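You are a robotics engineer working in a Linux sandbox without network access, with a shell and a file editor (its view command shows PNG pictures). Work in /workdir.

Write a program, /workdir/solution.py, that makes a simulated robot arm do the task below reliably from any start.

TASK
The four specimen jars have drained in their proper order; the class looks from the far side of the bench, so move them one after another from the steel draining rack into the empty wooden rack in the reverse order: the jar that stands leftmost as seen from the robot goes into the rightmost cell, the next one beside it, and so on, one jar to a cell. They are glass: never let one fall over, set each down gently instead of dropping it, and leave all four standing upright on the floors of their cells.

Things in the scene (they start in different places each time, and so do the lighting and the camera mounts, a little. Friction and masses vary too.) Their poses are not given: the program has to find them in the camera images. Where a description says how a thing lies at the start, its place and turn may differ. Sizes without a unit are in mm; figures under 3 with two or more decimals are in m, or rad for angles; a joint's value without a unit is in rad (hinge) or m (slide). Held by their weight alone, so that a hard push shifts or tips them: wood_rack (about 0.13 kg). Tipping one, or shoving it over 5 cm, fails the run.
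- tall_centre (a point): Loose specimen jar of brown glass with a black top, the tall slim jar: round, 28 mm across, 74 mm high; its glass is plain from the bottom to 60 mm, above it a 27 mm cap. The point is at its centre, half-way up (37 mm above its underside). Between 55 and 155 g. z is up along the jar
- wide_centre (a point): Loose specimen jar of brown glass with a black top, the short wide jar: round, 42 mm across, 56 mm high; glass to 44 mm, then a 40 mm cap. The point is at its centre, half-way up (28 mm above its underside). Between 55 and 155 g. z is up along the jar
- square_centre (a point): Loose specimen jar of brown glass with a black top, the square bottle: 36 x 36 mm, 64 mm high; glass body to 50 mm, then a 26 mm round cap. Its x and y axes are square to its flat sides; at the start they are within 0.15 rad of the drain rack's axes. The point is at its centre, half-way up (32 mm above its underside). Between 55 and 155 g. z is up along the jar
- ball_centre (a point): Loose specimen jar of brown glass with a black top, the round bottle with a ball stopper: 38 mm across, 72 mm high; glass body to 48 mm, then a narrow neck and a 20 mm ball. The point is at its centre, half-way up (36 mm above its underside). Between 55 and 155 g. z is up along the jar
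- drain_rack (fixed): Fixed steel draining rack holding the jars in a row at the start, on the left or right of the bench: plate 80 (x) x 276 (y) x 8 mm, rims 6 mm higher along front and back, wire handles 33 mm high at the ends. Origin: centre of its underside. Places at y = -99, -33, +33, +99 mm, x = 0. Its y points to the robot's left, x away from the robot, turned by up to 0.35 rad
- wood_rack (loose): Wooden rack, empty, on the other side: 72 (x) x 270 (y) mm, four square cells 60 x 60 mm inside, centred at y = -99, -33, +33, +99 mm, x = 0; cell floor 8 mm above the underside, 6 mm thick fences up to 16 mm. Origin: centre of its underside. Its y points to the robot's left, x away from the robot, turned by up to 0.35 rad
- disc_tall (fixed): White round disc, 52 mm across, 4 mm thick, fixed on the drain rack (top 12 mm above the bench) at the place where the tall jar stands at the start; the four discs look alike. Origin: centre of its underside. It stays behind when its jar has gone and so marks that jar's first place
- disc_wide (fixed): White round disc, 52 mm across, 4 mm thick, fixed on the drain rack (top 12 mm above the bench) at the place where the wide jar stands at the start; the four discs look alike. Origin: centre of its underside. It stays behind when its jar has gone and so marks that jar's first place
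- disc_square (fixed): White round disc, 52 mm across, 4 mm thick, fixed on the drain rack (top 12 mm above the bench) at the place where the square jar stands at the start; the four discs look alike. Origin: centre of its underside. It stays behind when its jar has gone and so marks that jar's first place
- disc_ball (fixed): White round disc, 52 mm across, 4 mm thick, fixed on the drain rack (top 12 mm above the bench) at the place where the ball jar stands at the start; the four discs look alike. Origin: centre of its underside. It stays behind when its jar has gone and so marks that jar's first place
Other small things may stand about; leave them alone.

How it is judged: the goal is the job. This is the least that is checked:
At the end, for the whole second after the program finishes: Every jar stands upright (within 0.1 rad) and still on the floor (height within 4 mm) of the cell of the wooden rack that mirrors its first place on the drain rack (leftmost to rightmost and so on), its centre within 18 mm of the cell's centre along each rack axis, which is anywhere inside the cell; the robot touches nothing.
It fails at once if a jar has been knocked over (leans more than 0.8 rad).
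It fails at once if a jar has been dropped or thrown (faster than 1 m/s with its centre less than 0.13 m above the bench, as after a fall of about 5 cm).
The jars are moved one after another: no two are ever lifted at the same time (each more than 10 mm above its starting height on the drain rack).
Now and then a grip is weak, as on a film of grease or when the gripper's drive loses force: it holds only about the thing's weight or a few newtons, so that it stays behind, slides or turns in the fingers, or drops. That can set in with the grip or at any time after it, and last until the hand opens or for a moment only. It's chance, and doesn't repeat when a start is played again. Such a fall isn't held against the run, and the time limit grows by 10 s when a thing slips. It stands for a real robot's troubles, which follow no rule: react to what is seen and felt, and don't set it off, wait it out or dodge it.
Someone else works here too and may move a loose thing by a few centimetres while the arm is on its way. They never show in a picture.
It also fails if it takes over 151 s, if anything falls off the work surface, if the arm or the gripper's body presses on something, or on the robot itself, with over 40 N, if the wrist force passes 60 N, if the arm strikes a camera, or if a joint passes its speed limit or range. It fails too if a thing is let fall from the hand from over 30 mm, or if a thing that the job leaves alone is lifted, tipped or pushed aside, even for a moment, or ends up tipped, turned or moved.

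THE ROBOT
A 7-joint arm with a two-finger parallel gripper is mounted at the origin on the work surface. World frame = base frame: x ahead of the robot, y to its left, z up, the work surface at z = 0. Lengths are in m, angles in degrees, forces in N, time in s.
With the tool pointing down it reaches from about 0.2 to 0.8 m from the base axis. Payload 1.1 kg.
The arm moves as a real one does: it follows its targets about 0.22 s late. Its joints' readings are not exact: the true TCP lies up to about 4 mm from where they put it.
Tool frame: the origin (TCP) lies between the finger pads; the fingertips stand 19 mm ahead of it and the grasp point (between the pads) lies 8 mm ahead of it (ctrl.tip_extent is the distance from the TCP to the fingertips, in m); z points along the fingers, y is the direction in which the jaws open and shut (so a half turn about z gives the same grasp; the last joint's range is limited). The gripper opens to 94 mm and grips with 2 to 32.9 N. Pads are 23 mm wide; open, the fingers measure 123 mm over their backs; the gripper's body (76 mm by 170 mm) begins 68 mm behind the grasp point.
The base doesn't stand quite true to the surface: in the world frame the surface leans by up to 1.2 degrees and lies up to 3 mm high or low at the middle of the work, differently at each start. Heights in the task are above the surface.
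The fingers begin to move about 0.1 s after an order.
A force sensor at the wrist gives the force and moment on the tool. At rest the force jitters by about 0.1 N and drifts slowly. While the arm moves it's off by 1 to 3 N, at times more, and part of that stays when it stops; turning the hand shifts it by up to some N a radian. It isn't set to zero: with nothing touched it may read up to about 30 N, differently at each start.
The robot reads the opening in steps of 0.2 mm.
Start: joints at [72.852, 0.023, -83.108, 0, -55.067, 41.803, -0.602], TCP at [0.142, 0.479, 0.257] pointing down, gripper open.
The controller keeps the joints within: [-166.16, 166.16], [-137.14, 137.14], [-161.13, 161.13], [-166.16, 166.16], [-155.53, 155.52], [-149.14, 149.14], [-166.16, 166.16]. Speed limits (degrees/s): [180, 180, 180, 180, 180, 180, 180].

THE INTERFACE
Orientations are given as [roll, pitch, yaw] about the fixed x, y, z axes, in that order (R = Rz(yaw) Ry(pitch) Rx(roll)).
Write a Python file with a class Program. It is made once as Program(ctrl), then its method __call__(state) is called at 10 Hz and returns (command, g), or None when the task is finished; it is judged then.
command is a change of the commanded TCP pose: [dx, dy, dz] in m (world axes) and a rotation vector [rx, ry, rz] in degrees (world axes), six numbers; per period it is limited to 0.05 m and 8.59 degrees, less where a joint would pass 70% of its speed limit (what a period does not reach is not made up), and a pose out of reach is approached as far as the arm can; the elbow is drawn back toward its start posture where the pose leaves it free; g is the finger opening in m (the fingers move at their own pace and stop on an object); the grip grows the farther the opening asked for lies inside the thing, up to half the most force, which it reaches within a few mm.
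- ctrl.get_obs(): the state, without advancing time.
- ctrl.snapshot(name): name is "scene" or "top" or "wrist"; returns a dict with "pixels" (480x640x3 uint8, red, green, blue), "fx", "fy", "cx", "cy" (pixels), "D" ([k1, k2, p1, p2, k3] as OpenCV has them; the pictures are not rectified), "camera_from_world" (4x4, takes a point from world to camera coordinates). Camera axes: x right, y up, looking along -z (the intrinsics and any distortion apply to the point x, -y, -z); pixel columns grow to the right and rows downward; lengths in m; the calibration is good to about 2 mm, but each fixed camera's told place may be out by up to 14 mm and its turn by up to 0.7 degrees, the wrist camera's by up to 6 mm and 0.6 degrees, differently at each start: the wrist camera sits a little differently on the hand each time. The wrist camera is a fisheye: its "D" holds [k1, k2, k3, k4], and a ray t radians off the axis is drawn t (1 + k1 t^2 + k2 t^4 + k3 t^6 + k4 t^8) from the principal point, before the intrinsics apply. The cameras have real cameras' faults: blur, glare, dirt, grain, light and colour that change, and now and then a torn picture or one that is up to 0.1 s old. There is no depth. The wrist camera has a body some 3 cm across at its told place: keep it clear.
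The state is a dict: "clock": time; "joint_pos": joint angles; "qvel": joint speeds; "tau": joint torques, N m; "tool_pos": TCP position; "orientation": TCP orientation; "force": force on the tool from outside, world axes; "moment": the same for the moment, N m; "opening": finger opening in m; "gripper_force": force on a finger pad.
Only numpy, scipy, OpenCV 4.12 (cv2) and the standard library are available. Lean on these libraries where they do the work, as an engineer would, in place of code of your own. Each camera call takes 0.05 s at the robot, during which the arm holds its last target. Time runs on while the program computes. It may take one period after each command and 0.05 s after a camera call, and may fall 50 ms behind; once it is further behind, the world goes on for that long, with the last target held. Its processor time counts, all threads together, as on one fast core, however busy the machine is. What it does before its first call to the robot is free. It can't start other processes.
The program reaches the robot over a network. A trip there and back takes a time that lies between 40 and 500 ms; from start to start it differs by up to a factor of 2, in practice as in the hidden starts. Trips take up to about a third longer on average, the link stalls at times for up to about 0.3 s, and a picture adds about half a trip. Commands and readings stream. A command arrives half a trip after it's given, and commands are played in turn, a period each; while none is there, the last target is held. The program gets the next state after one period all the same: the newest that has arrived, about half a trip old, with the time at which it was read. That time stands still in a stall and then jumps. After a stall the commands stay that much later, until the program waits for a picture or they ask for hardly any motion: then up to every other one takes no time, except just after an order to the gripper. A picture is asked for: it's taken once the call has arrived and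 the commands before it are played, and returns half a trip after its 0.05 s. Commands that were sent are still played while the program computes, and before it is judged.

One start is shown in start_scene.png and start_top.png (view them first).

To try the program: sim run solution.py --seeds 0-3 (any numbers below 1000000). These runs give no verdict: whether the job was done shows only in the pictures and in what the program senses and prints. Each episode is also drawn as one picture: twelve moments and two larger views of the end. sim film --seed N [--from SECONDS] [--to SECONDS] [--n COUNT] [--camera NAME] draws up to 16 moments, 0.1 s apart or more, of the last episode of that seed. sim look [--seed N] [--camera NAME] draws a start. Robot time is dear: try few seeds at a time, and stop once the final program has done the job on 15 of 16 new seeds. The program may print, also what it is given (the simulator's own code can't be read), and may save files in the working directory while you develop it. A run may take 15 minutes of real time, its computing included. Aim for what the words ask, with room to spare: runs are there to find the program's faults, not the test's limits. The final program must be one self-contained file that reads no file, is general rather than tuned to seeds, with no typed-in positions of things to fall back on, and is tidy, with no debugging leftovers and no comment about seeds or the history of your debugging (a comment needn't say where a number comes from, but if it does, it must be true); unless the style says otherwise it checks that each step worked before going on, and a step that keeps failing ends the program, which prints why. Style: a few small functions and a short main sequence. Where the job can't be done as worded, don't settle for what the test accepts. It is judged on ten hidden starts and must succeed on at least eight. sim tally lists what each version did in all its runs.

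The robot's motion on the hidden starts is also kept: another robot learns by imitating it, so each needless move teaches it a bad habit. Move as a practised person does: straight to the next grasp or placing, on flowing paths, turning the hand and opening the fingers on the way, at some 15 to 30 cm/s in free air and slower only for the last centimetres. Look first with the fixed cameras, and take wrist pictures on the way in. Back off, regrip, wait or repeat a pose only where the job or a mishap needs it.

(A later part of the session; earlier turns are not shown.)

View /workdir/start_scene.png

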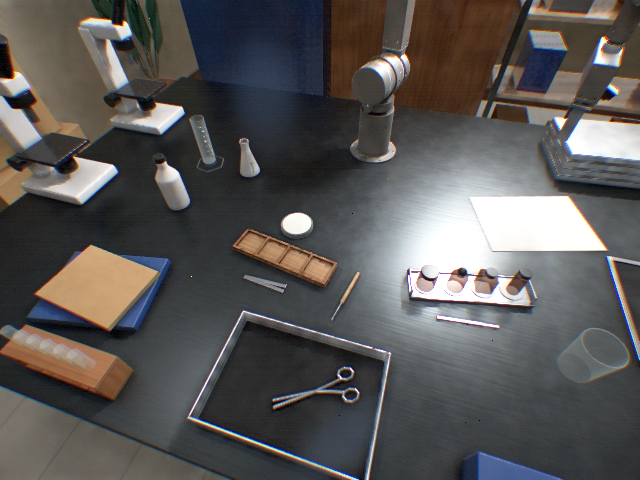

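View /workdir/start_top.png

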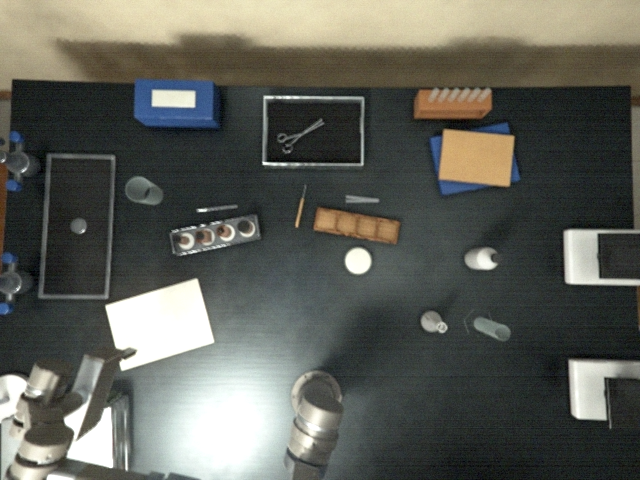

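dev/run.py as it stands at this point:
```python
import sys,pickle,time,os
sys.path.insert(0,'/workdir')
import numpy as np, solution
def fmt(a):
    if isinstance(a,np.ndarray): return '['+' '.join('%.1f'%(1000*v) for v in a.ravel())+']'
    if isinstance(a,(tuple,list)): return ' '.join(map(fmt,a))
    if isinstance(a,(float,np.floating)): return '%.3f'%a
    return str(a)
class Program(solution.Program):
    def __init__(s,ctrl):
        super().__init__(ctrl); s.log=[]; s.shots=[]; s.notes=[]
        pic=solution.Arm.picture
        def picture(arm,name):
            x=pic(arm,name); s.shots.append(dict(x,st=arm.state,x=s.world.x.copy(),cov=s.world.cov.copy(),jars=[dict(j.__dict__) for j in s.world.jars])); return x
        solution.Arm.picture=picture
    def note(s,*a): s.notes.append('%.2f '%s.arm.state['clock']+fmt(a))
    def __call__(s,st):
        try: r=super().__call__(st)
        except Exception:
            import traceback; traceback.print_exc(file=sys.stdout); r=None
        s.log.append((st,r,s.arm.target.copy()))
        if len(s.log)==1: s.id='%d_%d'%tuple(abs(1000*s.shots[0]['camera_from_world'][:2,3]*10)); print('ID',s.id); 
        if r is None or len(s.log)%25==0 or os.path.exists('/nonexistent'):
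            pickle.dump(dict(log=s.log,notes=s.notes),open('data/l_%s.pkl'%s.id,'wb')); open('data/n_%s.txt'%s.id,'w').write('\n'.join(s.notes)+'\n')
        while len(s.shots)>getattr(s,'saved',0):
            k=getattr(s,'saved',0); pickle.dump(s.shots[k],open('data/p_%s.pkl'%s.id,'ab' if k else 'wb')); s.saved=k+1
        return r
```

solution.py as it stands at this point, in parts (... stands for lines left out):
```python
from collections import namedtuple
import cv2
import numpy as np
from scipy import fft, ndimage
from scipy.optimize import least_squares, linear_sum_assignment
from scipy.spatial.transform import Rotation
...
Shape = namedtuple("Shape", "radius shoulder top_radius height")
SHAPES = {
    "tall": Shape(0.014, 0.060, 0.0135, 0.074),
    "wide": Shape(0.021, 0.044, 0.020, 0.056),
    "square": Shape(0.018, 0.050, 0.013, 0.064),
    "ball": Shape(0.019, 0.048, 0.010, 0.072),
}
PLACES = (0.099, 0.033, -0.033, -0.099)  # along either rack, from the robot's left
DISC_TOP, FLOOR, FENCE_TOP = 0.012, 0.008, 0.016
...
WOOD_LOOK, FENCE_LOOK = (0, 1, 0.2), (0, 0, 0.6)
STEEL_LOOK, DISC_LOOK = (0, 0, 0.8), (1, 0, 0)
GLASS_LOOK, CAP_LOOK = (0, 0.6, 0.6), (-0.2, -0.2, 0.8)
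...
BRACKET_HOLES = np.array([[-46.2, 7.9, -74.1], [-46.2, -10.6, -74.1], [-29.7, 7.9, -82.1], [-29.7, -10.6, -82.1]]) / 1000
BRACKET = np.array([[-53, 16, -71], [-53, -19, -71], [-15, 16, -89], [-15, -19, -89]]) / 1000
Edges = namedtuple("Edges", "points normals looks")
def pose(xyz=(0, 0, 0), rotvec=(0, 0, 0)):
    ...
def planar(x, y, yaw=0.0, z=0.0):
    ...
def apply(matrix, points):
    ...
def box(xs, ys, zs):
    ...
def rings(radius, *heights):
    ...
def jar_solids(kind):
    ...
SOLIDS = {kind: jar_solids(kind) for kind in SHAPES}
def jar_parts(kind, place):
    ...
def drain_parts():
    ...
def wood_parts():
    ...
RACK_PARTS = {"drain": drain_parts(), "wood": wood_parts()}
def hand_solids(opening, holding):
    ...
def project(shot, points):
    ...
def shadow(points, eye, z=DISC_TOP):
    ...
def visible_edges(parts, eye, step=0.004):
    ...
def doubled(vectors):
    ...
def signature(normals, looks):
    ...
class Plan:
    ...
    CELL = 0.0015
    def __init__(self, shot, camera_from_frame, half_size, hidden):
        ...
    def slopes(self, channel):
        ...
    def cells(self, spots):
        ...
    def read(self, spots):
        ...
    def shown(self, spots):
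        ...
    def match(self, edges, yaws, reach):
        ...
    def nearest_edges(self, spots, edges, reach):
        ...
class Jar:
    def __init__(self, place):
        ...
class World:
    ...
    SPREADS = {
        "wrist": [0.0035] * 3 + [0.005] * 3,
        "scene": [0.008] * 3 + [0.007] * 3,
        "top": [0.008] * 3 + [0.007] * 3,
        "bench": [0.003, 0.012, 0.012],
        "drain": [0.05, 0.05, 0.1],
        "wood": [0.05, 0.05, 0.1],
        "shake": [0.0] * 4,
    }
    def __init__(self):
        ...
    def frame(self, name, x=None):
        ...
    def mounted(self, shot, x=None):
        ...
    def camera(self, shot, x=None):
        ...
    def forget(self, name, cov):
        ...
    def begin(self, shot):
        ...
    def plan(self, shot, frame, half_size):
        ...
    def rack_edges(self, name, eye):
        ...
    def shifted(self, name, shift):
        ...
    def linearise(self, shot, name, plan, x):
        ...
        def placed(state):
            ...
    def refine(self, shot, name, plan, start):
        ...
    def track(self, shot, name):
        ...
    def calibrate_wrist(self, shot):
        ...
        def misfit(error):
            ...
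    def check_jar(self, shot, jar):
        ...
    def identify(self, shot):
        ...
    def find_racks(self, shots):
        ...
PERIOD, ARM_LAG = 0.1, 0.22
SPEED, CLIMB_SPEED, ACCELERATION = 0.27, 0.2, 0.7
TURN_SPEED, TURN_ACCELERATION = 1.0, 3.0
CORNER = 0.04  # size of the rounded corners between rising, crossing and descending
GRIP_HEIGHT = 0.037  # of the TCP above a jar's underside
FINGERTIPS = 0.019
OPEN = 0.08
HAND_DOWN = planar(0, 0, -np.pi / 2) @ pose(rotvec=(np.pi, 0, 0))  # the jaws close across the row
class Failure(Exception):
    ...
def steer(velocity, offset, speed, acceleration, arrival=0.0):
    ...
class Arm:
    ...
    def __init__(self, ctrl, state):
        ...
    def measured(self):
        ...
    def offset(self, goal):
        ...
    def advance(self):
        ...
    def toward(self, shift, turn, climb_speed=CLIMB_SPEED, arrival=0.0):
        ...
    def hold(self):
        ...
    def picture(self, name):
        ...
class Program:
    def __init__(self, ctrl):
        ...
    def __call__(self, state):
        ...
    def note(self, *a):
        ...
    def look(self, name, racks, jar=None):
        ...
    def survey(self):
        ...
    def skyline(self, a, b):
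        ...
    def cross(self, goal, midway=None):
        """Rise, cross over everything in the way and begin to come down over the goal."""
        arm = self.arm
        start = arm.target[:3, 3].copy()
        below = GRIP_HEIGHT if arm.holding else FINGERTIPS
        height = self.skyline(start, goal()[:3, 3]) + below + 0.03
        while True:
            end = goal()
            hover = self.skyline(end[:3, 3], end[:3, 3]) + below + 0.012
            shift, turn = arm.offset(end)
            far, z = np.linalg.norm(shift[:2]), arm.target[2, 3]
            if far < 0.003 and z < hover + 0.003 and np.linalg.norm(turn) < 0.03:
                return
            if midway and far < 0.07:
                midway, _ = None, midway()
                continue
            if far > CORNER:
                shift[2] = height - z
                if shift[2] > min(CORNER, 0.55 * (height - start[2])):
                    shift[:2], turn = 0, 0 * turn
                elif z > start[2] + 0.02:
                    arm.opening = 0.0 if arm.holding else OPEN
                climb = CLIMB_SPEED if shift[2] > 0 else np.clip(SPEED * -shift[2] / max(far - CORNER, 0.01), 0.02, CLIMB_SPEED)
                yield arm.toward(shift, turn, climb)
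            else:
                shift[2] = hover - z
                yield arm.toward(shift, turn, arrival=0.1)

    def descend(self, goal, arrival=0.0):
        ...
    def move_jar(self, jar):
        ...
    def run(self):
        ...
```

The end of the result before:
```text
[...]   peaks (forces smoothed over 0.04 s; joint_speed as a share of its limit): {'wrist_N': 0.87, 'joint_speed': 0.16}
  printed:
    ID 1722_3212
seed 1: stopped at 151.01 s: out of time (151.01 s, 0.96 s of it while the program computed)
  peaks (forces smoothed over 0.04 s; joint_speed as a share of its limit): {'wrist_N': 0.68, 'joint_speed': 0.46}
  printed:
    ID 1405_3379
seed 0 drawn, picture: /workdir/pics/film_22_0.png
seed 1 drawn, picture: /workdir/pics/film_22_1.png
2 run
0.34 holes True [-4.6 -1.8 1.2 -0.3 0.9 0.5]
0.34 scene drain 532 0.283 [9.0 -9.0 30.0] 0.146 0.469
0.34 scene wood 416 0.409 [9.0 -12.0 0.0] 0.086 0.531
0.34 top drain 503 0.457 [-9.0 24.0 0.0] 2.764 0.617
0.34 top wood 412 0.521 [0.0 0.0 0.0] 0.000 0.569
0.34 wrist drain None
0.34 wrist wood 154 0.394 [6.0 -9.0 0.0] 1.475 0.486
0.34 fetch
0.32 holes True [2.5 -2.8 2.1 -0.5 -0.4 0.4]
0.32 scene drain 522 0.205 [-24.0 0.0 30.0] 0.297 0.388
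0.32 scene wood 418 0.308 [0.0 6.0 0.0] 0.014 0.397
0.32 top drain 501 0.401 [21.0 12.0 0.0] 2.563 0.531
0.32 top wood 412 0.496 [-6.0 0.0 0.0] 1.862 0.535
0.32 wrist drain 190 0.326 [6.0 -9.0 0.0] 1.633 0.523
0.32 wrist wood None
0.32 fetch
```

```bash
cd /workdir; sed -i 's/if shift\[2\] > min(CORNER, 0.55 \* (height - start\[2\])):/if shift[2] > np.clip(0.55 * (height - start[2]), 0.005, CORNER):/; s/elif z > start\[2\] + 0.02:/else:/' solution.py
sed -i "s/        s.log.append((st,r/        if st['clock']>85: r=None\n        s.log.append((st,r/" dev/run.py; rm data/[nlp]_*;  sim run dev/run.py --seeds 0-1; cat data/n_*
```

```text
seed 0: ran (37.81 s, 2.23 s of it while the program computed)
  peaks (forces smoothed over 0.04 s; joint_speed as a share of its limit): {'wrist_N': 12.12, 'joint_speed': 0.47}
  printed:
    ID 1722_3212
seed 1: ran (36.73 s, 1.69 s of it while the program computed)
  peaks (forces smoothed over 0.04 s; joint_speed as a share of its limit): {'wrist_N': 10.26, 'joint_speed': 0.46}
  printed:
    ID 1405_3379
seed 0 drawn, picture: /workdir/pics/film_24_0.png
seed 1 drawn, picture: /workdir/pics/film_24_1.png
2 run
0.34 holes True [-4.6 -1.8 1.2 -0.3 0.9 0.5]
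0.34 scene drain 532 0.283 [9.0 -9.0 30.0] 0.146 0.469
0.34 scene wood 416 0.409 [9.0 -12.0 0.0] 0.086 0.531
0.34 top drain 503 0.457 [-9.0 24.0 0.0] 2.764 0.617
0.34 top wood 412 0.521 [0.0 0.0 0.0] 0.000 0.569
0.34 wrist drain None
0.34 wrist wood 154 0.394 [6.0 -9.0 0.0] 1.475 0.486
0.34 fetch
3.67 scene drain 557 0.370 [0.0 0.0 0.0] 0.000 0.520 [510.6 -208.2 319.1] [-82.1 178.5 45.1 27.6] [0.0 0.0 0.0 0.0]
3.67 scene jar square 1.000 0.318 0.282 [0.0 3.0 0.0]
4.14 wrist drain None [510.6 -208.2 319.1] [-52.4 111.8 81.9 10.0] [0.0 0.0 0.0 0.0]
4.14 wrist jar square 0.000 0.000 0.161 [3.0 12.0 0.0]
4.14 descend
4.99 close
5.22 wrist drain None [510.6 -208.2 319.1] [1.5 2.2 11.3 -0.4] [0.0 0.0 0.0 0.0]
5.22 wrist wood 152 0.403 [-3.0 3.0 0.0] 0.775 0.530 [527.3 227.5 -61.0] [1.5 2.2 11.3 -0.4] [0.1 -0.4 -0.1 -0.4]
5.47 carry 0.036
6.89 scene wood 416 0.422 [0.0 0.0 0.0] 0.000 0.542 [527.3 227.5 -61.3] [-28.4 -206.6 28.1 28.6] [0.0 0.0 0.0 0.0]
7.72 wrist wood 348 0.358 [0.0 0.0 0.0] 0.000 0.541 [527.0 226.9 -62.0] [16.8 -13.8 152.9 -5.8] [0.1 0.4 -0.9 0.1]
7.72 lower
8.92 release [0.0 0.0 4.0]
9.14 wrist wood 278 0.340 [0.0 -3.0 0.0] 0.818 0.435 [527.0 226.4 -62.9] [4.5 3.6 17.9 -1.1] [0.2 0.4 -0.2 1.1]
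9.24 fetch
10.86 scene drain 473 0.364 [0.0 0.0 0.0] 0.000 0.510 [508.0 -206.9 317.0] [32.5 218.5 29.6 43.0] [0.0 0.0 0.0 0.0]
10.86 scene jar ball 1.000 0.338 0.280 [0.0 0.0 0.0]
11.38 wrist drain 100 0.348 [0.0 0.0 0.0] 0.000 0.521 [506.9 -207.3 315.5] [13.4 128.0 81.5 17.8] [0.5 -0.7 -0.9 -0.1]
11.38 wrist jar ball 0.000 -0.000 0.084 [54.0 60.0 0.0]
11.38 descend
12.22 close
12.45 wrist drain 107 0.350 [0.0 0.0 0.0] 0.000 0.542 [506.7 -207.1 314.3] [1.0 1.8 11.4 0.8] [0.1 -0.1 0.0 0.5]
12.45 wrist wood None [527.0 226.2 -64.1] [1.0 1.8 11.4 0.8] [0.1 -0.1 0.0 0.5]
12.71 carry 0.038
14.62 scene wood 395 0.406 [0.0 0.0 0.0] 0.000 0.526 [526.9 226.4 -63.8] [-7.7 -221.4 29.7 -49.0] [0.0 0.0 0.0 0.0]
15.15 wrist wood 283 0.390 [0.0 3.0 0.0] 0.415 0.547 [527.0 226.7 -63.5] [-0.8 -108.8 126.2 -17.6] [-0.0 -1.7 0.8 -0.5]
15.15 lower
16.43 release [0.0 0.0 2.0]
16.66 wrist wood 229 0.356 [0.0 0.0 0.0] 0.000 0.514 [527.0 226.7 -63.8] [4.1 3.0 18.0 -0.4] [-0.0 0.0 0.0 0.5]
16.76 fetch
18.77 scene drain 424 0.371 [0.0 0.0 0.0] 0.000 0.511 [506.8 -206.8 313.6] [14.2 226.0 29.5 47.6] [0.0 0.0 0.0 0.0]
18.77 scene jar tall 1.000 0.280 0.217 [-3.0 0.0 0.0]
19.30 wrist drain 173 0.386 [0.0 0.0 0.0] 0.000 0.580 [506.7 -206.9 313.5] [13.0 136.7 65.2 22.7] [0.3 0.6 0.1 -0.2]
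19.30 wrist jar tall 0.000 0.000 0.114 [57.0 60.0 0.0]
19.30 descend
20.15 close
20.38 wrist drain 181 0.326 [0.0 0.0 0.0] 0.000 0.535 [506.6 -207.0 313.1] [0.8 1.8 15.7 0.9] [0.1 0.2 0.2 0.2]
20.38 wrist wood None [527.1 226.6 -64.2] [0.8 1.8 15.7 0.9] [0.1 0.2 0.2 0.2]
20.63 carry 0.028
22.96 scene wood 373 0.401 [0.0 0.0 0.0] 0.000 0.518 [527.1 226.6 -64.0] [8.9 -216.0 30.6 -48.6] [0.0 0.0 0.0 0.0]
23.44 wrist wood 202 0.384 [0.0 0.0 0.0] 0.000 0.536 [527.1 226.7 -63.9] [5.0 -138.0 83.2 -16.3] [0.1 -0.7 0.1 -0.2]
23.44 lower
24.83 release [0.0 0.0 2.0]
25.05 wrist wood 134 0.357 [0.0 0.0 0.0] 0.000 0.524 [527.2 226.6 -63.9] [5.5 4.5 20.9 -2.0] [-0.2 0.1 -0.4 -0.2]
25.15 fetch
27.68 scene drain 361 0.397 [0.0 0.0 0.0] 0.000 0.543 [506.6 -206.9 313.0] [13.6 218.5 31.4 49.5] [0.0 0.0 0.0 0.0]
27.68 scene jar wide 0.911 0.261 0.200 [0.0 0.0 0.0]
28.20 wrist drain 251 0.387 [0.0 0.0 0.0] 0.000 0.586 [506.5 -206.8 313.2] [5.9 101.8 103.1 4.5] [0.2 0.8 1.2 -0.3]
28.20 wrist jar wide 0.000 0.036 0.101 [54.0 60.0 0.0]
28.20 descend
28.96 close
29.18 wrist drain 231 0.374 [0.0 0.0 0.0] 0.000 0.610 [506.5 -206.9 313.0] [1.8 1.8 11.5 -0.0] [0.1 0.2 0.2 -0.2]
29.18 wrist wood None [527.2 226.7 -64.2] [1.8 1.8 11.5 -0.0] [0.1 0.2 0.2 -0.2]
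29.43 carry 0.042
32.25 scene wood 357 0.387 [0.0 0.0 0.0] 0.000 0.516 [527.1 226.8 -64.1] [19.0 -216.2 32.6 -46.0] [0.0 0.0 0.0 0.0]
32.75 wrist wood 97 0.406 [0.0 0.0 0.0] 0.000 0.549 [527.1 226.8 -64.0] [9.0 -119.7 82.7 -12.8] [0.1 -0.0 -0.2 0.0]
32.75 lower
34.12 release [0.0 0.0 2.0]
34.33 wrist wood None [527.1 226.8 -64.0] [4.9 5.2 20.8 -2.1] [0.0 0.0 0.0 0.0]
0.32 holes True [2.5 -2.8 2.1 -0.5 -0.4 0.4]
0.32 scene drain 522 0.205 [-24.0 0.0 30.0] 0.297 0.388
0.32 scene wood 418 0.308 [0.0 6.0 0.0] 0.014 0.397
0.32 top drain 501 0.401 [21.0 12.0 0.0] 2.563 0.531
0.32 top wood 412 0.496 [-6.0 0.0 0.0] 1.862 0.535
0.32 wrist drain 190 0.326 [6.0 -9.0 0.0] 1.633 0.523
0.32 wrist wood None
0.32 fetch
2.77 scene drain 546 0.258 [0.0 0.0 0.0] 0.000 0.434 [421.9 254.0 -342.6] [-170.7 66.3 67.1 4.9] [0.0 0.0 0.0 0.0]
2.77 scene jar ball 1.000 0.316 0.257 [0.0 0.0 0.0]
3.24 wrist drain 74 0.320 [0.0 0.0 0.0] 0.000 0.407 [422.3 254.7 -341.8] [-127.7 59.4 81.5 4.5] [1.4 -0.8 -1.5 -0.3]
3.24 wrist jar ball 0.256 0.274 0.230 [3.0 0.0 0.0]
3.24 descend
4.04 close
4.26 wrist drain None [422.3 254.7 -341.8] [1.2 2.3 12.4 0.4] [0.0 0.0 0.0 0.0]
4.26 wrist wood None [449.6 -239.7 159.9] [1.2 2.3 12.4 0.4] [0.0 0.0 0.0 0.0]
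4.52 carry 0.038
7.62 scene wood 418 0.338 [0.0 0.0 0.0] 0.000 0.421 [450.0 -239.7 160.0] [4.4 203.2 30.4 7.2] [0.0 0.0 0.0 0.0]
8.34 wrist wood 356 0.418 [-3.0 -3.0 0.0] 0.969 0.528 [448.6 -241.8 157.5] [14.8 3.7 171.9 -5.9] [0.3 0.7 1.1 -0.6]
8.34 lower
9.90 release [0.0 0.0 7.0]
10.12 wrist wood 283 0.373 [0.0 0.0 0.0] 0.000 0.505 [448.5 -241.8 157.2] [3.3 -1.2 16.6 0.6] [0.1 0.1 0.1 0.1]
10.28 fetch
12.99 scene drain 414 0.225 [0.0 0.0 0.0] 0.000 0.386 [422.0 253.4 -343.0] [23.3 -207.7 27.6 -49.1] [0.0 0.0 0.0 0.0]
12.99 scene jar wide 1.000 0.212 0.138 [0.0 -3.0 0.0]
13.60 wrist drain 189 0.361 [-3.0 3.0 0.0] 0.900 0.559 [421.5 255.1 -339.7] [15.3 -80.5 105.4 -25.5] [0.1 -1.0 -1.0 -0.5]
13.60 wrist jar wide 0.703 0.353 0.261 [0.0 0.0 0.0]
13.60 descend
14.35 close
14.57 wrist drain 114 0.287 [0.0 3.0 0.0] 0.838 0.541 [421.6 256.0 -340.1] [0.7 1.5 13.1 -1.5] [-0.1 -0.9 -0.2 0.5]
14.57 wrist wood None [449.1 -240.8 158.5] [0.7 1.5 13.1 -1.5] [-0.1 -0.9 -0.2 0.5]
14.73 carry 0.042
17.35 scene wood 389 0.332 [0.0 0.0 0.0] 0.000 0.407 [449.2 -240.5 158.6] [8.0 217.6 28.0 52.1] [0.0 0.0 0.0 0.0]
17.92 wrist wood 245 0.393 [0.0 3.0 0.0] 0.345 0.546 [448.6 -240.0 158.7] [1.6 97.8 101.9 4.3] [0.6 -3.4 -2.1 -0.6]
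17.92 lower
19.27 release [0.0 0.0 2.0]
19.49 wrist wood 238 0.381 [0.0 3.0 0.0] 0.835 0.557 [448.2 -238.4 158.5] [3.3 -1.6 18.8 1.3] [0.5 -2.3 0.1 0.4]
19.59 fetch
21.90 scene drain 455 0.267 [0.0 0.0 0.0] 0.000 0.416 [421.3 256.4 -340.1] [26.5 -211.1 24.9 -53.9] [0.0 0.0 0.0 0.0]
21.90 scene jar square 1.000 0.207 0.165 [0.0 -3.0 0.0]
22.38 wrist drain 308 0.338 [0.0 0.0 0.0] 0.000 0.448 [421.2 256.3 -339.7] [19.3 -145.0 85.5 -28.1] [0.3 -0.3 -0.1 -0.5]
22.38 wrist jar square 0.872 0.374 0.290 [0.0 0.0 0.0]
22.38 descend
23.25 close
23.47 wrist drain 186 0.289 [0.0 0.0 0.0] 0.000 0.510 [421.4 256.7 -339.9] [0.8 2.3 11.8 -3.2] [-0.3 -0.3 1.0 0.2]
23.47 wrist wood None [448.2 -238.3 158.4] [0.8 2.3 11.8 -3.2] [-0.3 -0.3 1.0 0.2]
23.65 carry 0.038
25.77 scene wood 356 0.315 [0.0 0.0 0.0] 0.000 0.397 [448.3 -238.4 158.5] [-4.4 214.0 25.9 51.5] [0.0 0.0 0.0 0.0]
26.38 wrist wood 156 0.393 [0.0 3.0 0.0] 0.518 0.566 [447.9 -238.0 158.7] [9.9 79.8 139.0 30.7] [0.5 -2.3 -2.1 -0.5]
26.38 lower
27.58 release [0.0 0.0 2.0]
27.79 wrist wood 144 0.388 [0.0 3.0 0.0] 0.854 0.582 [447.8 -237.4 158.5] [4.3 -0.1 19.6 -0.0] [0.2 -1.1 0.2 0.1]
27.94 fetch
29.76 scene drain 400 0.295 [0.0 0.0 0.0] 0.000 0.443 [421.3 256.8 -339.2] [54.5 -202.4 30.2 -50.6] [0.0 0.0 0.0 0.0]
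29.76 scene jar tall 1.000 0.191 0.180 [3.0 0.0 0.0]
30.53 wrist drain 319 0.343 [0.0 0.0 0.0] 0.000 0.537 [421.3 256.9 -338.9] [11.9 -43.9 33.2 -8.2] [0.2 -0.4 -0.2 -0.6]
30.53 wrist jar tall 0.453 0.319 0.185 [3.0 0.0 0.0]
30.53 descend
31.42 close
31.62 wrist drain 235 0.342 [0.0 0.0 0.0] 0.000 0.590 [421.4 257.0 -339.5] [-0.1 1.3 14.9 -3.4] [-0.3 -0.1 0.5 1.0]
31.62 wrist wood None [447.9 -237.3 158.5] [-0.1 1.3 14.9 -3.4] [-0.3 -0.1 0.5 1.0]
31.92 carry 0.028
33.53 scene wood 324 0.307 [0.0 0.0 0.0] 0.000 0.392 [447.8 -237.5 158.4] [-19.0 208.5 23.2 41.1] [0.0 0.0 0.0 0.0]
34.05 wrist wood None [447.8 -237.5 158.4] [-10.7 133.0 81.3 19.2] [0.0 0.0 0.0 0.0]
34.05 lower
35.25 release [0.0 0.0 2.0]
35.47 wrist wood None [447.8 -237.5 158.4] [3.2 1.3 18.0 -0.2] [0.0 0.0 0.0 0.0]
```

View /workdir/pics/film_24_0.png

```bash
cd /workdir; cat > dev/lg.py <<'E'
import pickle,sys,numpy as np
np.set_printoptions(precision=1,suppress=True,linewidth=200,floatmode='fixed')
d=pickle.load(open('data/l_%s.pkl'%sys.argv[1],'rb')); a,b=map(float,sys.argv[2:4]); prev=None
for st,r,T in d['log']:
    p=np.array(st['tool_pos'])
    if a<=st['clock']<=b and r is not None:
        v=np.linalg.norm(p-prev[0])/max(st['clock']-prev[1],1e-3) if prev else 0
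        print('%.2f'%st['clock'],T[:3,3]*1000,p*1000,'v%3d'%(v*1000),np.array(st['force']),'g %.0f %.1f F %.1f'%(r[1]*1000,st['opening']*1000,st['gripper_force']),np.array(st['moment'])*100)
    prev=p,st['clock']
E
python3 dev/lg.py 1722_3212 2.5 17.5
```

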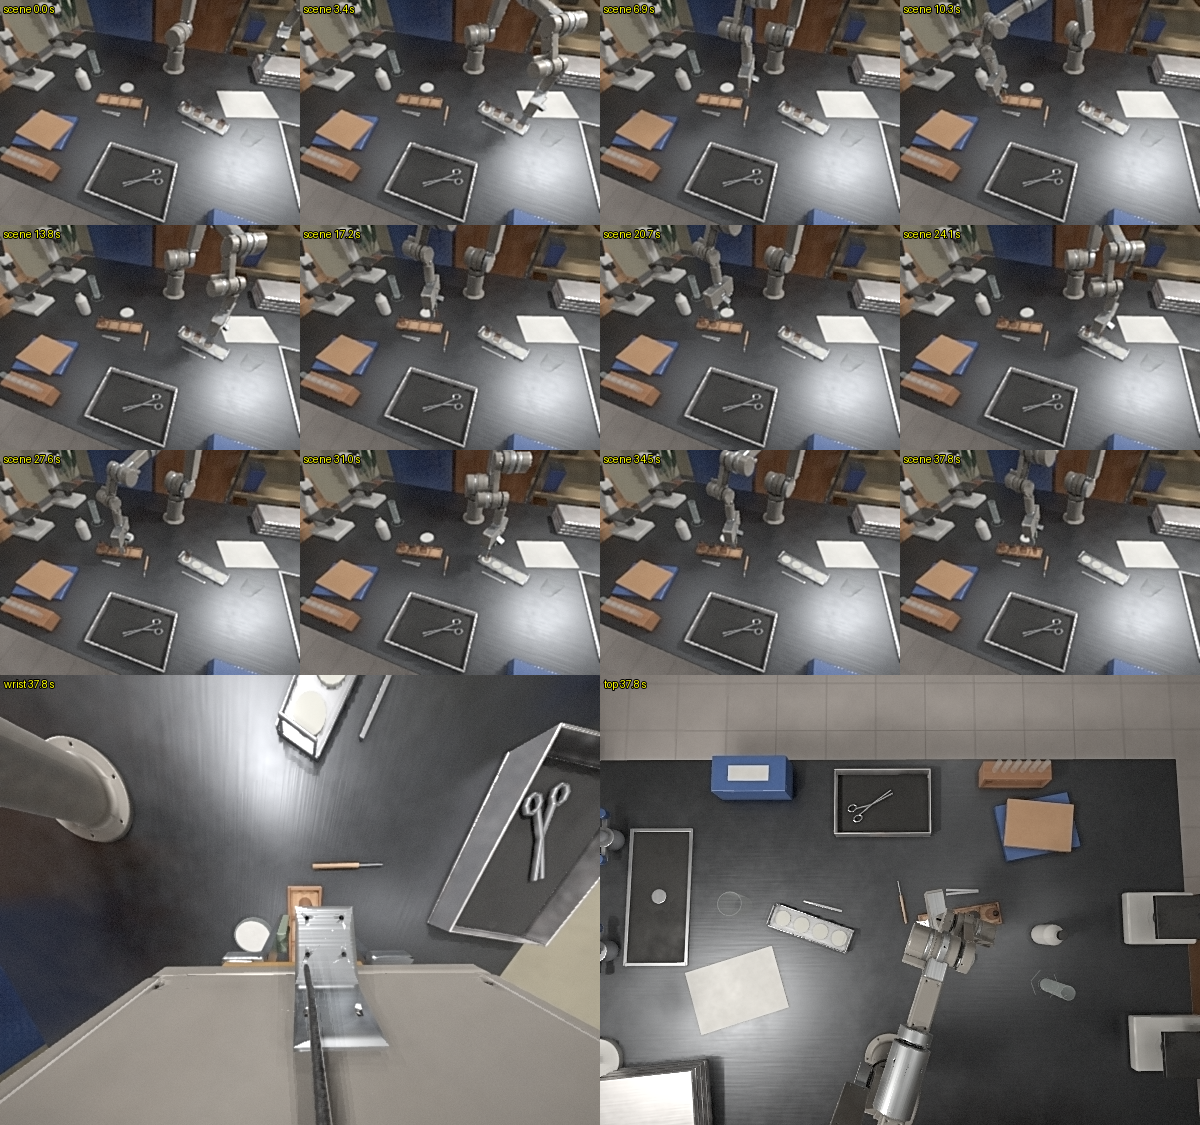

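```text
2.56 [404.9 368.4 141.0] [316.0 408.2 181.1] v288 [ 2.5  4.8 -7.0] g 80 80.0 F 0.0 [20.3 -3.1  5.4]
2.66 [427.4 358.9 135.6] [339.2 395.8 168.3] v292 [ 2.7  4.6 -8.2] g 80 80.0 F 0.0 [18.7 -1.9  4.8]
2.92 [443.5 352.2 123.1] [392.7 371.4 145.3] v236 [ 4.0  4.2 -8.3] g 80 80.0 F 0.0 [18.3 -6.6  4.4]
3.02 [453.1 348.1 117.6] [403.2 368.2 142.9] v112 [ 1.9  4.0 -6.5] g 80 80.0 F 0.0 [21.5  0.4  5.7]
3.12 [455.8 347.8 105.0] [418.4 363.9 138.7] v163 [ 2.7  5.2 -7.5] g 80 80.0 F 0.0 [20.7 -3.6  5.3]
3.34 [455.8 347.8  89.0] [445.2 351.3 121.9] v157 [ 3.2  3.9 -8.4] g 80 80.0 F 0.0 [17.8 -6.3  4.8]
3.44 [455.8 347.8  74.5] [450.8 349.4 117.7] v 72 [ 2.7  4.6 -7.0] g 80 80.0 F 0.0 [19.6 -4.0  5.0]
3.54 [455.8 347.8  65.1] [455.8 349.8 111.7] v 78 [ 3.0  4.3 -8.6] g 80 80.0 F 0.0 [18.6 -3.0  5.2]
3.64 [455.8 347.8  59.0] [459.1 351.0 101.4] v108 [ 2.3  4.7 -8.3] g 80 80.0 F 0.0 [21.0 -5.5  4.7]
3.74 [455.8 347.8  55.0] [457.6 349.9  86.3] v151 [ 2.5  4.2 -8.0] g 80 80.0 F 0.0 [19.8 -2.3  4.9]
3.84 [455.8 347.8  53.3] [456.4 348.8  73.7] v127 [ 3.2  4.8 -7.7] g 80 80.0 F 0.0 [18.7 -2.3  5.6]
3.94 [455.8 347.8  53.3] [456.1 348.5  65.2] v 84 [ 2.4  5.1 -8.6] g 80 80.0 F 0.0 [20.2 -3.4  4.8]
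4.04 [455.8 347.8  53.3] [456.0 348.4  59.8] v 53 [ 2.7  4.7 -7.5] g 0 80.0 F 0.0 [19.7 -3.5  4.8]
4.14 [455.8 347.8  53.3] [456.0 348.3  56.8] v 30 [ 2.7  4.1 -8.0] g 0 80.0 F 0.0 [19.4 -4.2  5.4]
4.42 [455.8 347.8  53.3] [456.1 348.3  54.7] v  7 [ 2.7  4.8 -7.8] g 0 41.2 F 0.0 [20.6 -3.7  4.8]
4.52 [455.8 347.8  60.3] [456.1 348.3  54.7] v  0 [ 2.6  4.5 -6.8] g 0 37.6 F 16.4 [16.4 -3.2  5.1]
4.62 [455.8 347.8  74.3] [456.1 348.3  54.7] v  0 [ 2.6  4.4 -6.8] g 0 37.6 F 16.4 [16.9 -3.5  5.4]
4.72 [455.8 347.8  94.3] [456.1 348.3  54.7] v  0 [ 2.7  4.6 -6.7] g 0 37.6 F 16.4 [16.3 -3.3  5.3]
4.82 [455.8 347.8 114.3] [455.1 347.6  54.7] v 12 [ 3.4  5.0 -9.3] g 0 37.6 F 16.4 [ 23.9 -10.0   4.8]
4.92 [455.8 347.8 134.3] [451.6 345.0  61.6] v 81 [ 2.6  4.3 -9.6] g 0 37.6 F 16.4 [17.6 -0.4  5.0]
5.02 [455.9 340.8 149.0] [453.6 346.5  80.6] v190 [ 3.5  3.9 -9.2] g 0 37.6 F 16.4 [21.7 -4.8  5.2]
5.12 [456.1 326.8 156.6] [455.7 348.1 102.9] v224 [ 1.8  4.8 -9.0] g 0 37.6 F 16.4 [21.3 -4.5  5.3]
5.22 [456.4 305.8 157.0] [456.5 347.7 123.3] v204 [ 3.7  4.1 -8.3] g 0 37.6 F 16.4 [23.7 -3.7  4.6]
5.32 [456.8 278.8 157.0] [456.8 342.8 139.5] v169 [ 3.0  5.0 -9.2] g 0 37.6 F 16.4 [23.7 -3.2  5.1]
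5.42 [457.1 251.8 157.0] [458.5 333.2 152.4] v161 [ 1.9  6.1 -9.2] g 0 37.6 F 16.4 [24.2 -1.3  4.9]
5.52 [457.5 224.8 157.0] [460.2 317.0 160.6] v182 [ 0.7  4.4 -6.5] g 0 37.6 F 16.4 [21.8  1.8  4.9]
5.62 [457.9 197.8 157.0] [460.4 294.3 162.7] v228 [ 0.9  5.9 -8.1] g 0 37.6 F 16.4 [20.5  2.8  4.7]
5.72 [458.3 170.8 157.0] [460.8 268.9 163.4] v253 [ 1.2  3.3 -7.3] g 0 37.6 F 16.4 [19.0  3.8  5.4]
5.82 [458.7 143.8 157.0] [461.3 242.6 163.8] v263 [ 0.7  3.9 -7.9] g 0 37.6 F 16.4 [17.9  5.4  4.7]
5.92 [459.1 116.8 157.0] [461.9 215.8 164.0] v268 [ 0.8  4.4 -7.5] g 0 37.6 F 16.4 [17.3  6.3  5.3]
6.02 [459.5  89.8 157.0] [462.4 188.8 164.0] v269 [-0.0  5.1 -7.8] g 0 37.6 F 16.4 [16.5  7.6  4.5]
6.12 [459.9  62.8 157.0] [462.9 161.8 164.0] v270 [-0.5  5.2 -8.3] g 0 37.6 F 16.4 [15.9  7.7  4.6]
6.22 [460.3  35.8 157.0] [463.3 134.8 164.0] v270 [-0.6  3.0 -7.8] g 0 37.6 F 16.4 [16.7  7.5  5.1]
6.32 [460.6   8.8 157.0] [463.8 107.8 163.9] v270 [-1.4  3.7 -7.6] g 0 37.6 F 16.4 [16.5  7.2  4.9]
6.42 [461.0 -18.2 157.0] [464.3  80.8 163.9] v270 [-1.5  5.2 -9.3] g 0 37.6 F 16.4 [16.6  8.1  4.0]
6.52 [461.4 -45.2 157.0] [464.8  53.8 163.9] v269 [-1.8  3.6 -9.2] g 0 37.6 F 16.4 [15.8  7.8  4.4]
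6.62 [461.8 -72.2 157.0] [465.3  26.8 163.8] v269 [-0.4  5.0 -8.6] g 0 37.6 F 16.4 [16.7  7.8  4.7]
6.72 [462.2 -99.2 157.0] [465.7  -0.2 163.8] v270 [ 0.8  4.0 -7.4] g 0 37.6 F 16.4 [16.2  8.2  4.9]
6.82 [ 462.6 -126.2  157.0] [464.9 -27.1 163.8] v269 [ 0.4  4.2 -8.7] g 0 37.6 F 16.4 [16.4  6.0  4.3]
6.92 [ 463.0 -153.2  157.0] [462.9 -53.7 163.1] v266 [-1.5  4.9 -7.6] g 0 37.6 F 16.4 [15.7  8.0  5.4]
7.02 [ 463.4 -180.2  157.0] [462.3 -80.3 162.9] v265 [-0.5  4.6 -7.9] g 0 37.6 F 16.4 [16.3  7.4  4.4]
7.12 [ 463.7 -207.2  157.0] [ 463.1 -107.1  163.0] v268 [-0.7  5.5 -7.7] g 0 37.6 F 16.4 [16.3  7.6  4.3]
7.22 [ 464.1 -234.2  157.0] [ 463.6 -133.8  163.1] v267 [-0.6  5.6 -8.7] g 0 37.6 F 16.4 [16.1  7.4  4.7]
7.32 [ 464.5 -261.2  157.0] [ 464.2 -160.6  163.2] v268 [ 0.4  5.4 -8.3] g 0 37.6 F 16.4 [16.2  7.0  4.9]
7.42 [ 464.9 -288.2  157.0] [ 464.7 -187.5  163.4] v268 [-1.1  5.3 -7.9] g 0 37.6 F 16.4 [15.7  8.1  4.0]
7.52 [ 465.4 -311.2  157.0] [ 465.3 -214.3  163.5] v268 [-0.0  4.8 -8.6] g 0 37.6 F 16.4 [16.1  6.9  4.1]
7.72 [ 465.8 -327.2  150.0] [ 466.2 -265.8  163.4] v247 [-0.8  4.5 -8.9] g 0 37.6 F 16.4 [8.8 6.7 4.7]
7.83 [ 466.0 -336.3  136.0] [ 466.0 -280.9  162.3] v150 [ 0.2  6.0 -8.8] g 0 37.6 F 16.4 [20.5  6.9  4.4]
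7.92 [ 466.0 -337.6  116.0] [ 466.6 -298.8  160.1] v180 [-0.5  6.1 -6.8] g 0 37.6 F 16.4 [15.9  7.2  3.9]
8.03 [ 466.0 -337.6   96.0] [ 466.9 -315.6  153.7] v180 [-0.0  4.4 -8.9] g 0 37.6 F 16.4 [13.0  5.3  4.7]
8.12 [ 466.0 -337.6   84.0] [ 465.9 -326.9  141.7] v164 [-1.4  4.7 -8.2] g 0 37.6 F 16.4 [15.9 12.1  4.7]
8.22 [ 464.4 -339.7   69.9] [ 468.7 -335.0  128.6] v156 [-0.1  4.6 -7.2] g 0 37.6 F 16.4 [11.4  4.1  4.7]
8.50 [ 464.4 -339.7   60.7] [ 466.2 -336.6   90.3] v139 [-0.2  4.8 -8.8] g 0 37.6 F 16.4 [17.1  7.3  4.4]
8.60 [ 464.4 -339.7   54.7] [ 466.9 -337.6   85.7] v 48 [ 0.1  4.3 -8.3] g 0 37.6 F 16.4 [15.9  5.4  3.8]
8.70 [ 464.4 -339.7   50.7] [ 466.5 -338.8   77.4] v 83 [-0.1  3.9 -8.0] g 0 37.6 F 16.4 [16.2  6.8  4.3]
8.80 [ 464.4 -339.7   49.4] [ 465.1 -339.1   67.6] v 98 [ 0.2  4.8 -8.9] g 0 37.6 F 16.4 [15.9  7.4  4.1]
8.90 [ 464.4 -339.7   48.4] [ 464.4 -339.2   60.0] v 77 [-0.2  4.2 -8.7] g 0 37.6 F 16.4 [16.3  6.3  4.4]
9.00 [ 464.4 -339.7   47.4] [ 464.3 -339.3   54.9] v 50 [-0.2  4.3 -8.2] g 0 37.6 F 16.4 [16.2  6.9  3.7]
9.10 [ 464.4 -339.7   46.4] [ 464.4 -339.4   52.1] v 28 [-0.4  4.6 -8.5] g 0 37.6 F 16.4 [16.4  6.2  4.2]
9.20 [ 464.4 -339.7   45.4] [ 464.6 -339.5   50.5] v 16 [-0.1  4.4 -8.5] g 0 37.6 F 16.4 [16.1  5.9  5.1]
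9.30 [ 464.4 -339.7   44.4] [ 464.6 -339.6   49.2] v 12 [-0.1  4.5 -8.4] g 0 37.6 F 16.4 [16.3  6.6  3.6]
9.40 [ 464.4 -339.7   43.4] [ 464.6 -339.5   48.0] v 11 [-0.3  4.6 -8.1] g 0 37.6 F 16.4 [16.3  6.0  4.5]
9.50 [ 464.4 -339.7   42.4] [ 464.6 -339.5   46.9] v 11 [-0.3  4.6 -8.4] g 0 37.6 F 16.4 [16.7  5.9  4.3]
9.60 [ 464.4 -339.7   41.4] [ 464.5 -339.5   45.8] v 10 [ 0.2  4.4 -8.0] g 0 37.6 F 16.4 [15.6  5.6  4.5]
9.70 [ 464.4 -339.7   40.4] [ 464.5 -339.5   44.8] v 10 [-0.1  4.6 -8.3] g 0 37.6 F 16.4 [15.8  7.0  4.7]
9.80 [ 464.4 -339.7   39.4] [ 464.5 -339.5   43.8] v 10 [-0.1  4.7 -8.3] g 0 37.6 F 16.4 [15.8  6.2  4.3]
9.90 [ 464.4 -339.7   39.4] [ 464.6 -339.5   43.1] v  6 [-0.9  5.3 -2.6] g 60 37.6 F 16.5 [28.3 14.2  4.7]
10.00 [ 464.4 -339.7   39.4] [ 465.0 -339.9   43.0] v  5 [-1.3  5.5 -0.1] g 60 37.6 F 16.5 [32.1 20.8  4.7]
10.28 [ 464.4 -339.7   46.4] [ 464.2 -339.3   39.9] v 11 [-0.2  4.4 -7.6] g 60 59.5 F 0.0 [15.2  6.1  4.4]
10.38 [ 464.4 -339.7   60.4] [ 464.4 -339.4   39.9] v  1 [ 0.1  4.4 -7.6] g 60 59.9 F 0.0 [15.5  5.7  4.8]
10.47 [ 464.4 -339.7   80.4] [ 464.4 -339.4   39.9] v  0 [-0.0  4.5 -7.5] g 60 59.9 F 0.0 [16.5  5.9  4.1]
10.57 [ 464.4 -339.7  100.4] [ 463.2 -338.5   40.3] v 15 [ 0.1  4.2 -7.8] g 60 60.1 F 0.0 [14.2  4.3  4.4]
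10.68 [ 464.1 -332.7  120.2] [ 460.6 -336.6   48.4] v 87 [-0.1  4.4 -7.5] g 80 60.1 F 0.0 [16.3  9.3  4.3]
10.78 [ 463.4 -318.7  133.1] [ 462.5 -338.0   67.4] v191 [-1.1  3.5 -7.4] g 80 60.1 F 0.0 [14.6  5.0  4.2]
10.88 [ 462.4 -297.8  138.5] [ 463.9 -339.0   89.2] v218 [-0.2  3.7 -7.7] g 80 65.7 F 0.0 [14.5  5.0  5.3]
10.97 [ 461.1 -270.8  138.5] [ 462.5 -337.2  109.1] v200 [ 0.2  3.6 -7.2] g 80 77.8 F 0.0 [13.2  5.9  5.2]
11.07 [ 459.7 -243.8  138.5] [ 462.6 -328.9  125.9] v187 [ 0.3  4.4 -8.6] g 80 79.8 F 0.0 [14.8  8.2  5.0]
11.18 [ 458.4 -216.9  138.5] [ 464.1 -313.8  138.5] v196 [-0.5  4.7 -7.6] g 80 80.0 F 0.0 [12.6  1.9  4.9]
11.28 [ 457.1 -189.9  138.5] [ 462.6 -291.1  142.9] v232 [ 0.6  4.6 -6.6] g 80 80.0 F 0.0 [16.9  2.7  4.6]
11.38 [ 455.8 -162.9  138.5] [ 461.6 -265.8  144.5] v253 [ 1.8  3.7 -7.7] g 80 80.0 F 0.0 [18.6 -0.1  5.2]
11.47 [ 454.4 -136.0  138.5] [ 460.7 -239.6  145.1] v262 [  2.6   4.3 -10.1] g 80 80.0 F 0.0 [18.9 -1.4  4.5]
11.57 [ 453.1 -109.0  138.5] [ 459.7 -212.9  145.4] v266 [ 2.5  4.5 -7.5] g 80 80.0 F 0.0 [19.6 -2.6  4.3]
11.68 [451.8 -82.0 138.5] [ 458.8 -186.0  145.5] v268 [ 2.5  3.6 -6.7] g 80 80.0 F 0.0 [18.7 -3.0  5.3]
11.78 [450.5 -55.1 138.5] [ 457.9 -159.1  145.5] v269 [ 2.5  3.5 -7.0] g 80 80.0 F 0.0 [20.2 -3.5  5.2]
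11.88 [449.1 -28.1 138.5] [ 457.0 -132.2  145.5] v269 [ 1.7  3.4 -8.1] g 80 80.0 F 0.0 [20.0 -4.0  5.8]
11.97 [447.8  -1.1 138.5] [ 456.1 -105.3  145.4] v269 [ 3.4  3.8 -8.1] g 80 80.0 F 0.0 [19.2 -3.0  4.9]
12.07 [446.5  25.8 138.5] [455.2 -78.3 145.4] v269 [ 3.3  4.9 -8.1] g 80 80.0 F 0.0 [19.8 -3.8  5.3]
12.18 [445.2  52.8 138.5] [454.3 -51.3 145.3] v269 [ 3.3  4.4 -8.2] g 80 80.0 F 0.0 [20.2 -3.3  5.5]
12.28 [443.8  79.8 138.5] [453.5 -24.1 145.3] v272 [ 2.7  5.7 -8.0] g 80 80.0 F 0.0 [20.1 -3.8  5.0]
12.38 [442.5 106.7 138.5] [452.6   3.2 145.3] v273 [ 2.5  4.9 -8.8] g 80 80.0 F 0.0 [19.5 -3.3  4.5]
12.47 [441.2 133.7 138.5] [451.5  30.3 145.3] v271 [ 1.8  5.4 -7.1] g 80 80.0 F 0.0 [19.5 -5.0  5.1]
12.57 [439.9 160.7 138.5] [448.8  57.2 145.3] v270 [ 3.0  5.8 -7.9] g 80 80.0 F 0.0 [20.1 -4.9  5.4]
12.68 [438.5 187.6 138.5] [445.4  83.8 144.4] v268 [ 2.2  4.0 -8.3] g 80 80.0 F 0.0 [19.9 -1.9  5.0]
12.78 [437.2 214.6 138.5] [444.2 110.6 144.3] v268 [ 2.7  4.8 -8.5] g 80 80.0 F 0.0 [19.4 -3.9  5.5]
12.88 [435.7 241.6 138.5] [443.4 137.6 144.5] v269 [ 2.3  4.9 -7.6] g 80 80.0 F 0.0 [19.3 -4.0  5.8]
13.09 [434.6 262.8 138.5] [441.2 190.5 144.4] v244 [ 3.3  5.7 -7.8] g 80 80.0 F 0.0 [26.1 -3.5  5.1]
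13.19 [433.8 277.0 131.5] [439.9 205.8 144.1] v153 [ 2.8  4.5 -7.4] g 80 80.0 F 0.0 [16.4 -4.1  4.7]
13.29 [433.4 284.2 117.5] [439.2 224.4 144.0] v186 [ 3.2  4.5 -8.6] g 80 80.0 F 0.0 [17.8 -3.5  4.5]
13.39 [433.4 284.3 110.7] [438.7 244.0 143.1] v195 [ 3.5  4.6 -7.6] g 80 80.0 F 0.0 [21.2 -3.3  5.2]
13.49 [432.9 285.7  96.9] [437.9 260.8 137.9] v175 [ 2.1  5.2 -7.4] g 80 80.0 F 0.0 [22.6 -5.1  5.3]
13.75 [432.9 285.7  80.9] [435.1 282.0 117.5] v114 [ 2.5  5.0 -7.7] g 80 80.0 F 0.0 [20.9 -3.4  5.1]
13.85 [432.9 285.7  70.3] [436.3 285.0 114.4] v 44 [ 2.5  4.8 -6.7] g 80 80.0 F 0.0 [20.7 -4.8  4.6]
13.95 [432.9 285.7  63.5] [436.3 286.6 105.2] v 94 [ 1.8  4.6 -6.7] g 80 80.0 F 0.0 [20.2 -3.8  5.0]
14.05 [432.9 285.7  59.0] [434.6 286.3  91.1] v142 [ 2.3  5.2 -7.6] g 80 80.0 F 0.0 [19.3 -3.9  4.9]
14.15 [432.9 285.7  56.5] [433.4 285.9  78.5] v126 [ 2.5  5.7 -7.9] g 80 80.0 F 0.0 [19.1 -3.9  4.9]
14.25 [432.9 285.7  56.5] [433.0 285.9  69.6] v 89 [ 2.9  4.5 -7.9] g 80 80.0 F 0.0 [19.1 -3.8  5.2]
14.35 [432.9 285.7  56.5] [433.0 285.9  63.7] v 58 [ 2.8  4.7 -7.7] g 0 80.0 F 0.0 [19.5 -4.2  5.0]
14.45 [432.9 285.7  56.5] [433.1 286.0  60.2] v 35 [ 2.7  4.7 -7.9] g 0 80.0 F 0.0 [19.1 -4.5  4.9]
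14.73 [432.9 285.7  63.5] [433.3 286.2  57.8] v  8 [ 2.9  4.5 -7.4] g 0 41.6 F 16.4 [15.5 -8.0  4.1]
14.83 [432.9 285.7  77.5] [433.3 286.2  57.8] v  0 [ 2.7  4.7 -6.6] g 0 41.6 F 16.4 [19.9 -8.7  4.6]
14.93 [432.9 285.7  97.5] [433.3 286.2  57.8] v  0 [ 2.8  4.7 -6.6] g 0 41.6 F 16.4 [20.0 -9.0  4.8]
15.03 [432.9 285.7 117.5] [432.0 285.4  58.0] v 14 [ 3.0  4.8 -9.7] g 0 41.6 F 16.4 [21.7 -9.3  4.6]
15.13 [432.9 285.7 137.5] [428.5 283.2  65.4] v 85 [  0.9   4.8 -10.5] g 0 41.6 F 16.4 [16.7  0.4  5.1]
15.23 [433.2 278.7 151.9] [430.7 284.7  84.3] v190 [  3.2   5.2 -10.1] g 0 41.6 F 16.4 [19.8 -5.1  4.8]
15.33 [433.7 264.7 159.3] [432.8 286.1 106.2] v220 [  2.0   5.1 -10.2] g 0 41.6 F 16.4 [20.2 -5.5  5.1]
15.43 [434.6 243.7 159.6] [433.2 286.4 126.4] v202 [ 3.3  4.7 -8.9] g 0 41.6 F 16.4 [20.2 -6.5  4.2]
15.53 [435.6 216.7 159.6] [432.0 284.0 142.5] v162 [ 1.8  5.2 -8.8] g 0 41.6 F 16.4 [26.0 -0.7  4.7]
15.63 [436.7 189.8 159.6] [432.6 274.7 153.9] v147 [ 2.2  4.7 -8.8] g 0 41.6 F 16.4 [22.0  3.2  5.0]
15.73 [437.7 162.8 159.6] [436.1 259.4 162.8] v179 [ 3.7  6.1 -7.7] g 0 41.6 F 16.4 [25.0 -3.5  4.4]
15.83 [438.8 135.8 159.6] [436.7 236.6 165.3] v229 [ 2.4  5.9 -8.8] g 0 41.6 F 16.4 [19.1  3.3  4.9]
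15.93 [439.8 108.8 159.6] [438.0 211.3 165.9] v252 [ 1.0  4.8 -9.7] g 0 41.6 F 16.4 [17.8  3.1  5.2]
16.03 [440.9  81.8 159.6] [439.4 185.0 166.3] v263 [ 1.3  4.7 -8.5] g 0 41.6 F 16.4 [17.1  5.1  5.3]
16.13 [441.9  54.9 159.6] [440.9 158.3 166.4] v267 [ 0.8  4.8 -9.8] g 0 41.6 F 16.4 [16.0  5.4  5.0]
16.23 [443.0  27.9 159.6] [442.3 131.5 166.4] v268 [  0.1   4.3 -10.1] g 0 41.6 F 16.4 [15.9  6.6  4.9]
16.33 [444.0   0.9 159.6] [443.8 104.6 166.4] v269 [ 0.7  4.6 -9.1] g 0 41.6 F 16.4 [15.1  6.9  4.8]
16.43 [445.1 -26.1 159.6] [445.2  77.7 166.4] v269 [-1.5  3.0 -8.9] g 0 41.6 F 16.4 [15.0  6.9  4.7]
16.53 [446.1 -53.1 159.6] [446.6  50.8 166.4] v269 [-0.7  5.7 -8.3] g 0 41.6 F 16.4 [15.8  7.0  4.7]
16.63 [447.2 -80.0 159.6] [448.1  23.9 166.4] v269 [ 0.5  5.1 -9.2] g 0 41.6 F 16.4 [15.8  5.5  3.8]
16.73 [ 448.2 -107.0  159.6] [448.8  -3.0 166.4] v268 [ 0.1  6.0 -8.7] g 0 41.6 F 16.4 [15.1  5.7  5.0]
16.83 [ 449.3 -134.0  159.6] [447.8 -29.6 165.7] v266 [ 0.3  5.1 -8.8] g 0 41.6 F 16.4 [14.7  5.3  4.6]
16.93 [ 450.3 -161.0  159.6] [447.5 -56.0 165.2] v264 [ 0.7  3.8 -9.4] g 0 41.6 F 16.4 [15.1  9.0  4.5]
17.03 [ 451.4 -188.0  159.6] [449.2 -82.6 165.4] v267 [-0.7  4.2 -7.5] g 0 41.6 F 16.4 [15.4  6.3  3.9]
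17.13 [ 452.5 -214.9  159.6] [ 450.8 -109.3  165.5] v266 [-0.2  5.3 -7.3] g 0 41.6 F 16.4 [14.2  6.6  3.9]
17.23 [ 453.5 -240.3  159.6] [ 452.4 -136.0  165.6] v267 [ 0.4  4.2 -9.2] g 0 41.6 F 16.4 [14.5  6.6  4.7]
17.50 [ 454.2 -258.6  152.6] [ 454.8 -196.0  165.1] v225 [-0.1  4.8 -9.0] g 0 41.6 F 16.4 [9.9 6.5 4.5]
```

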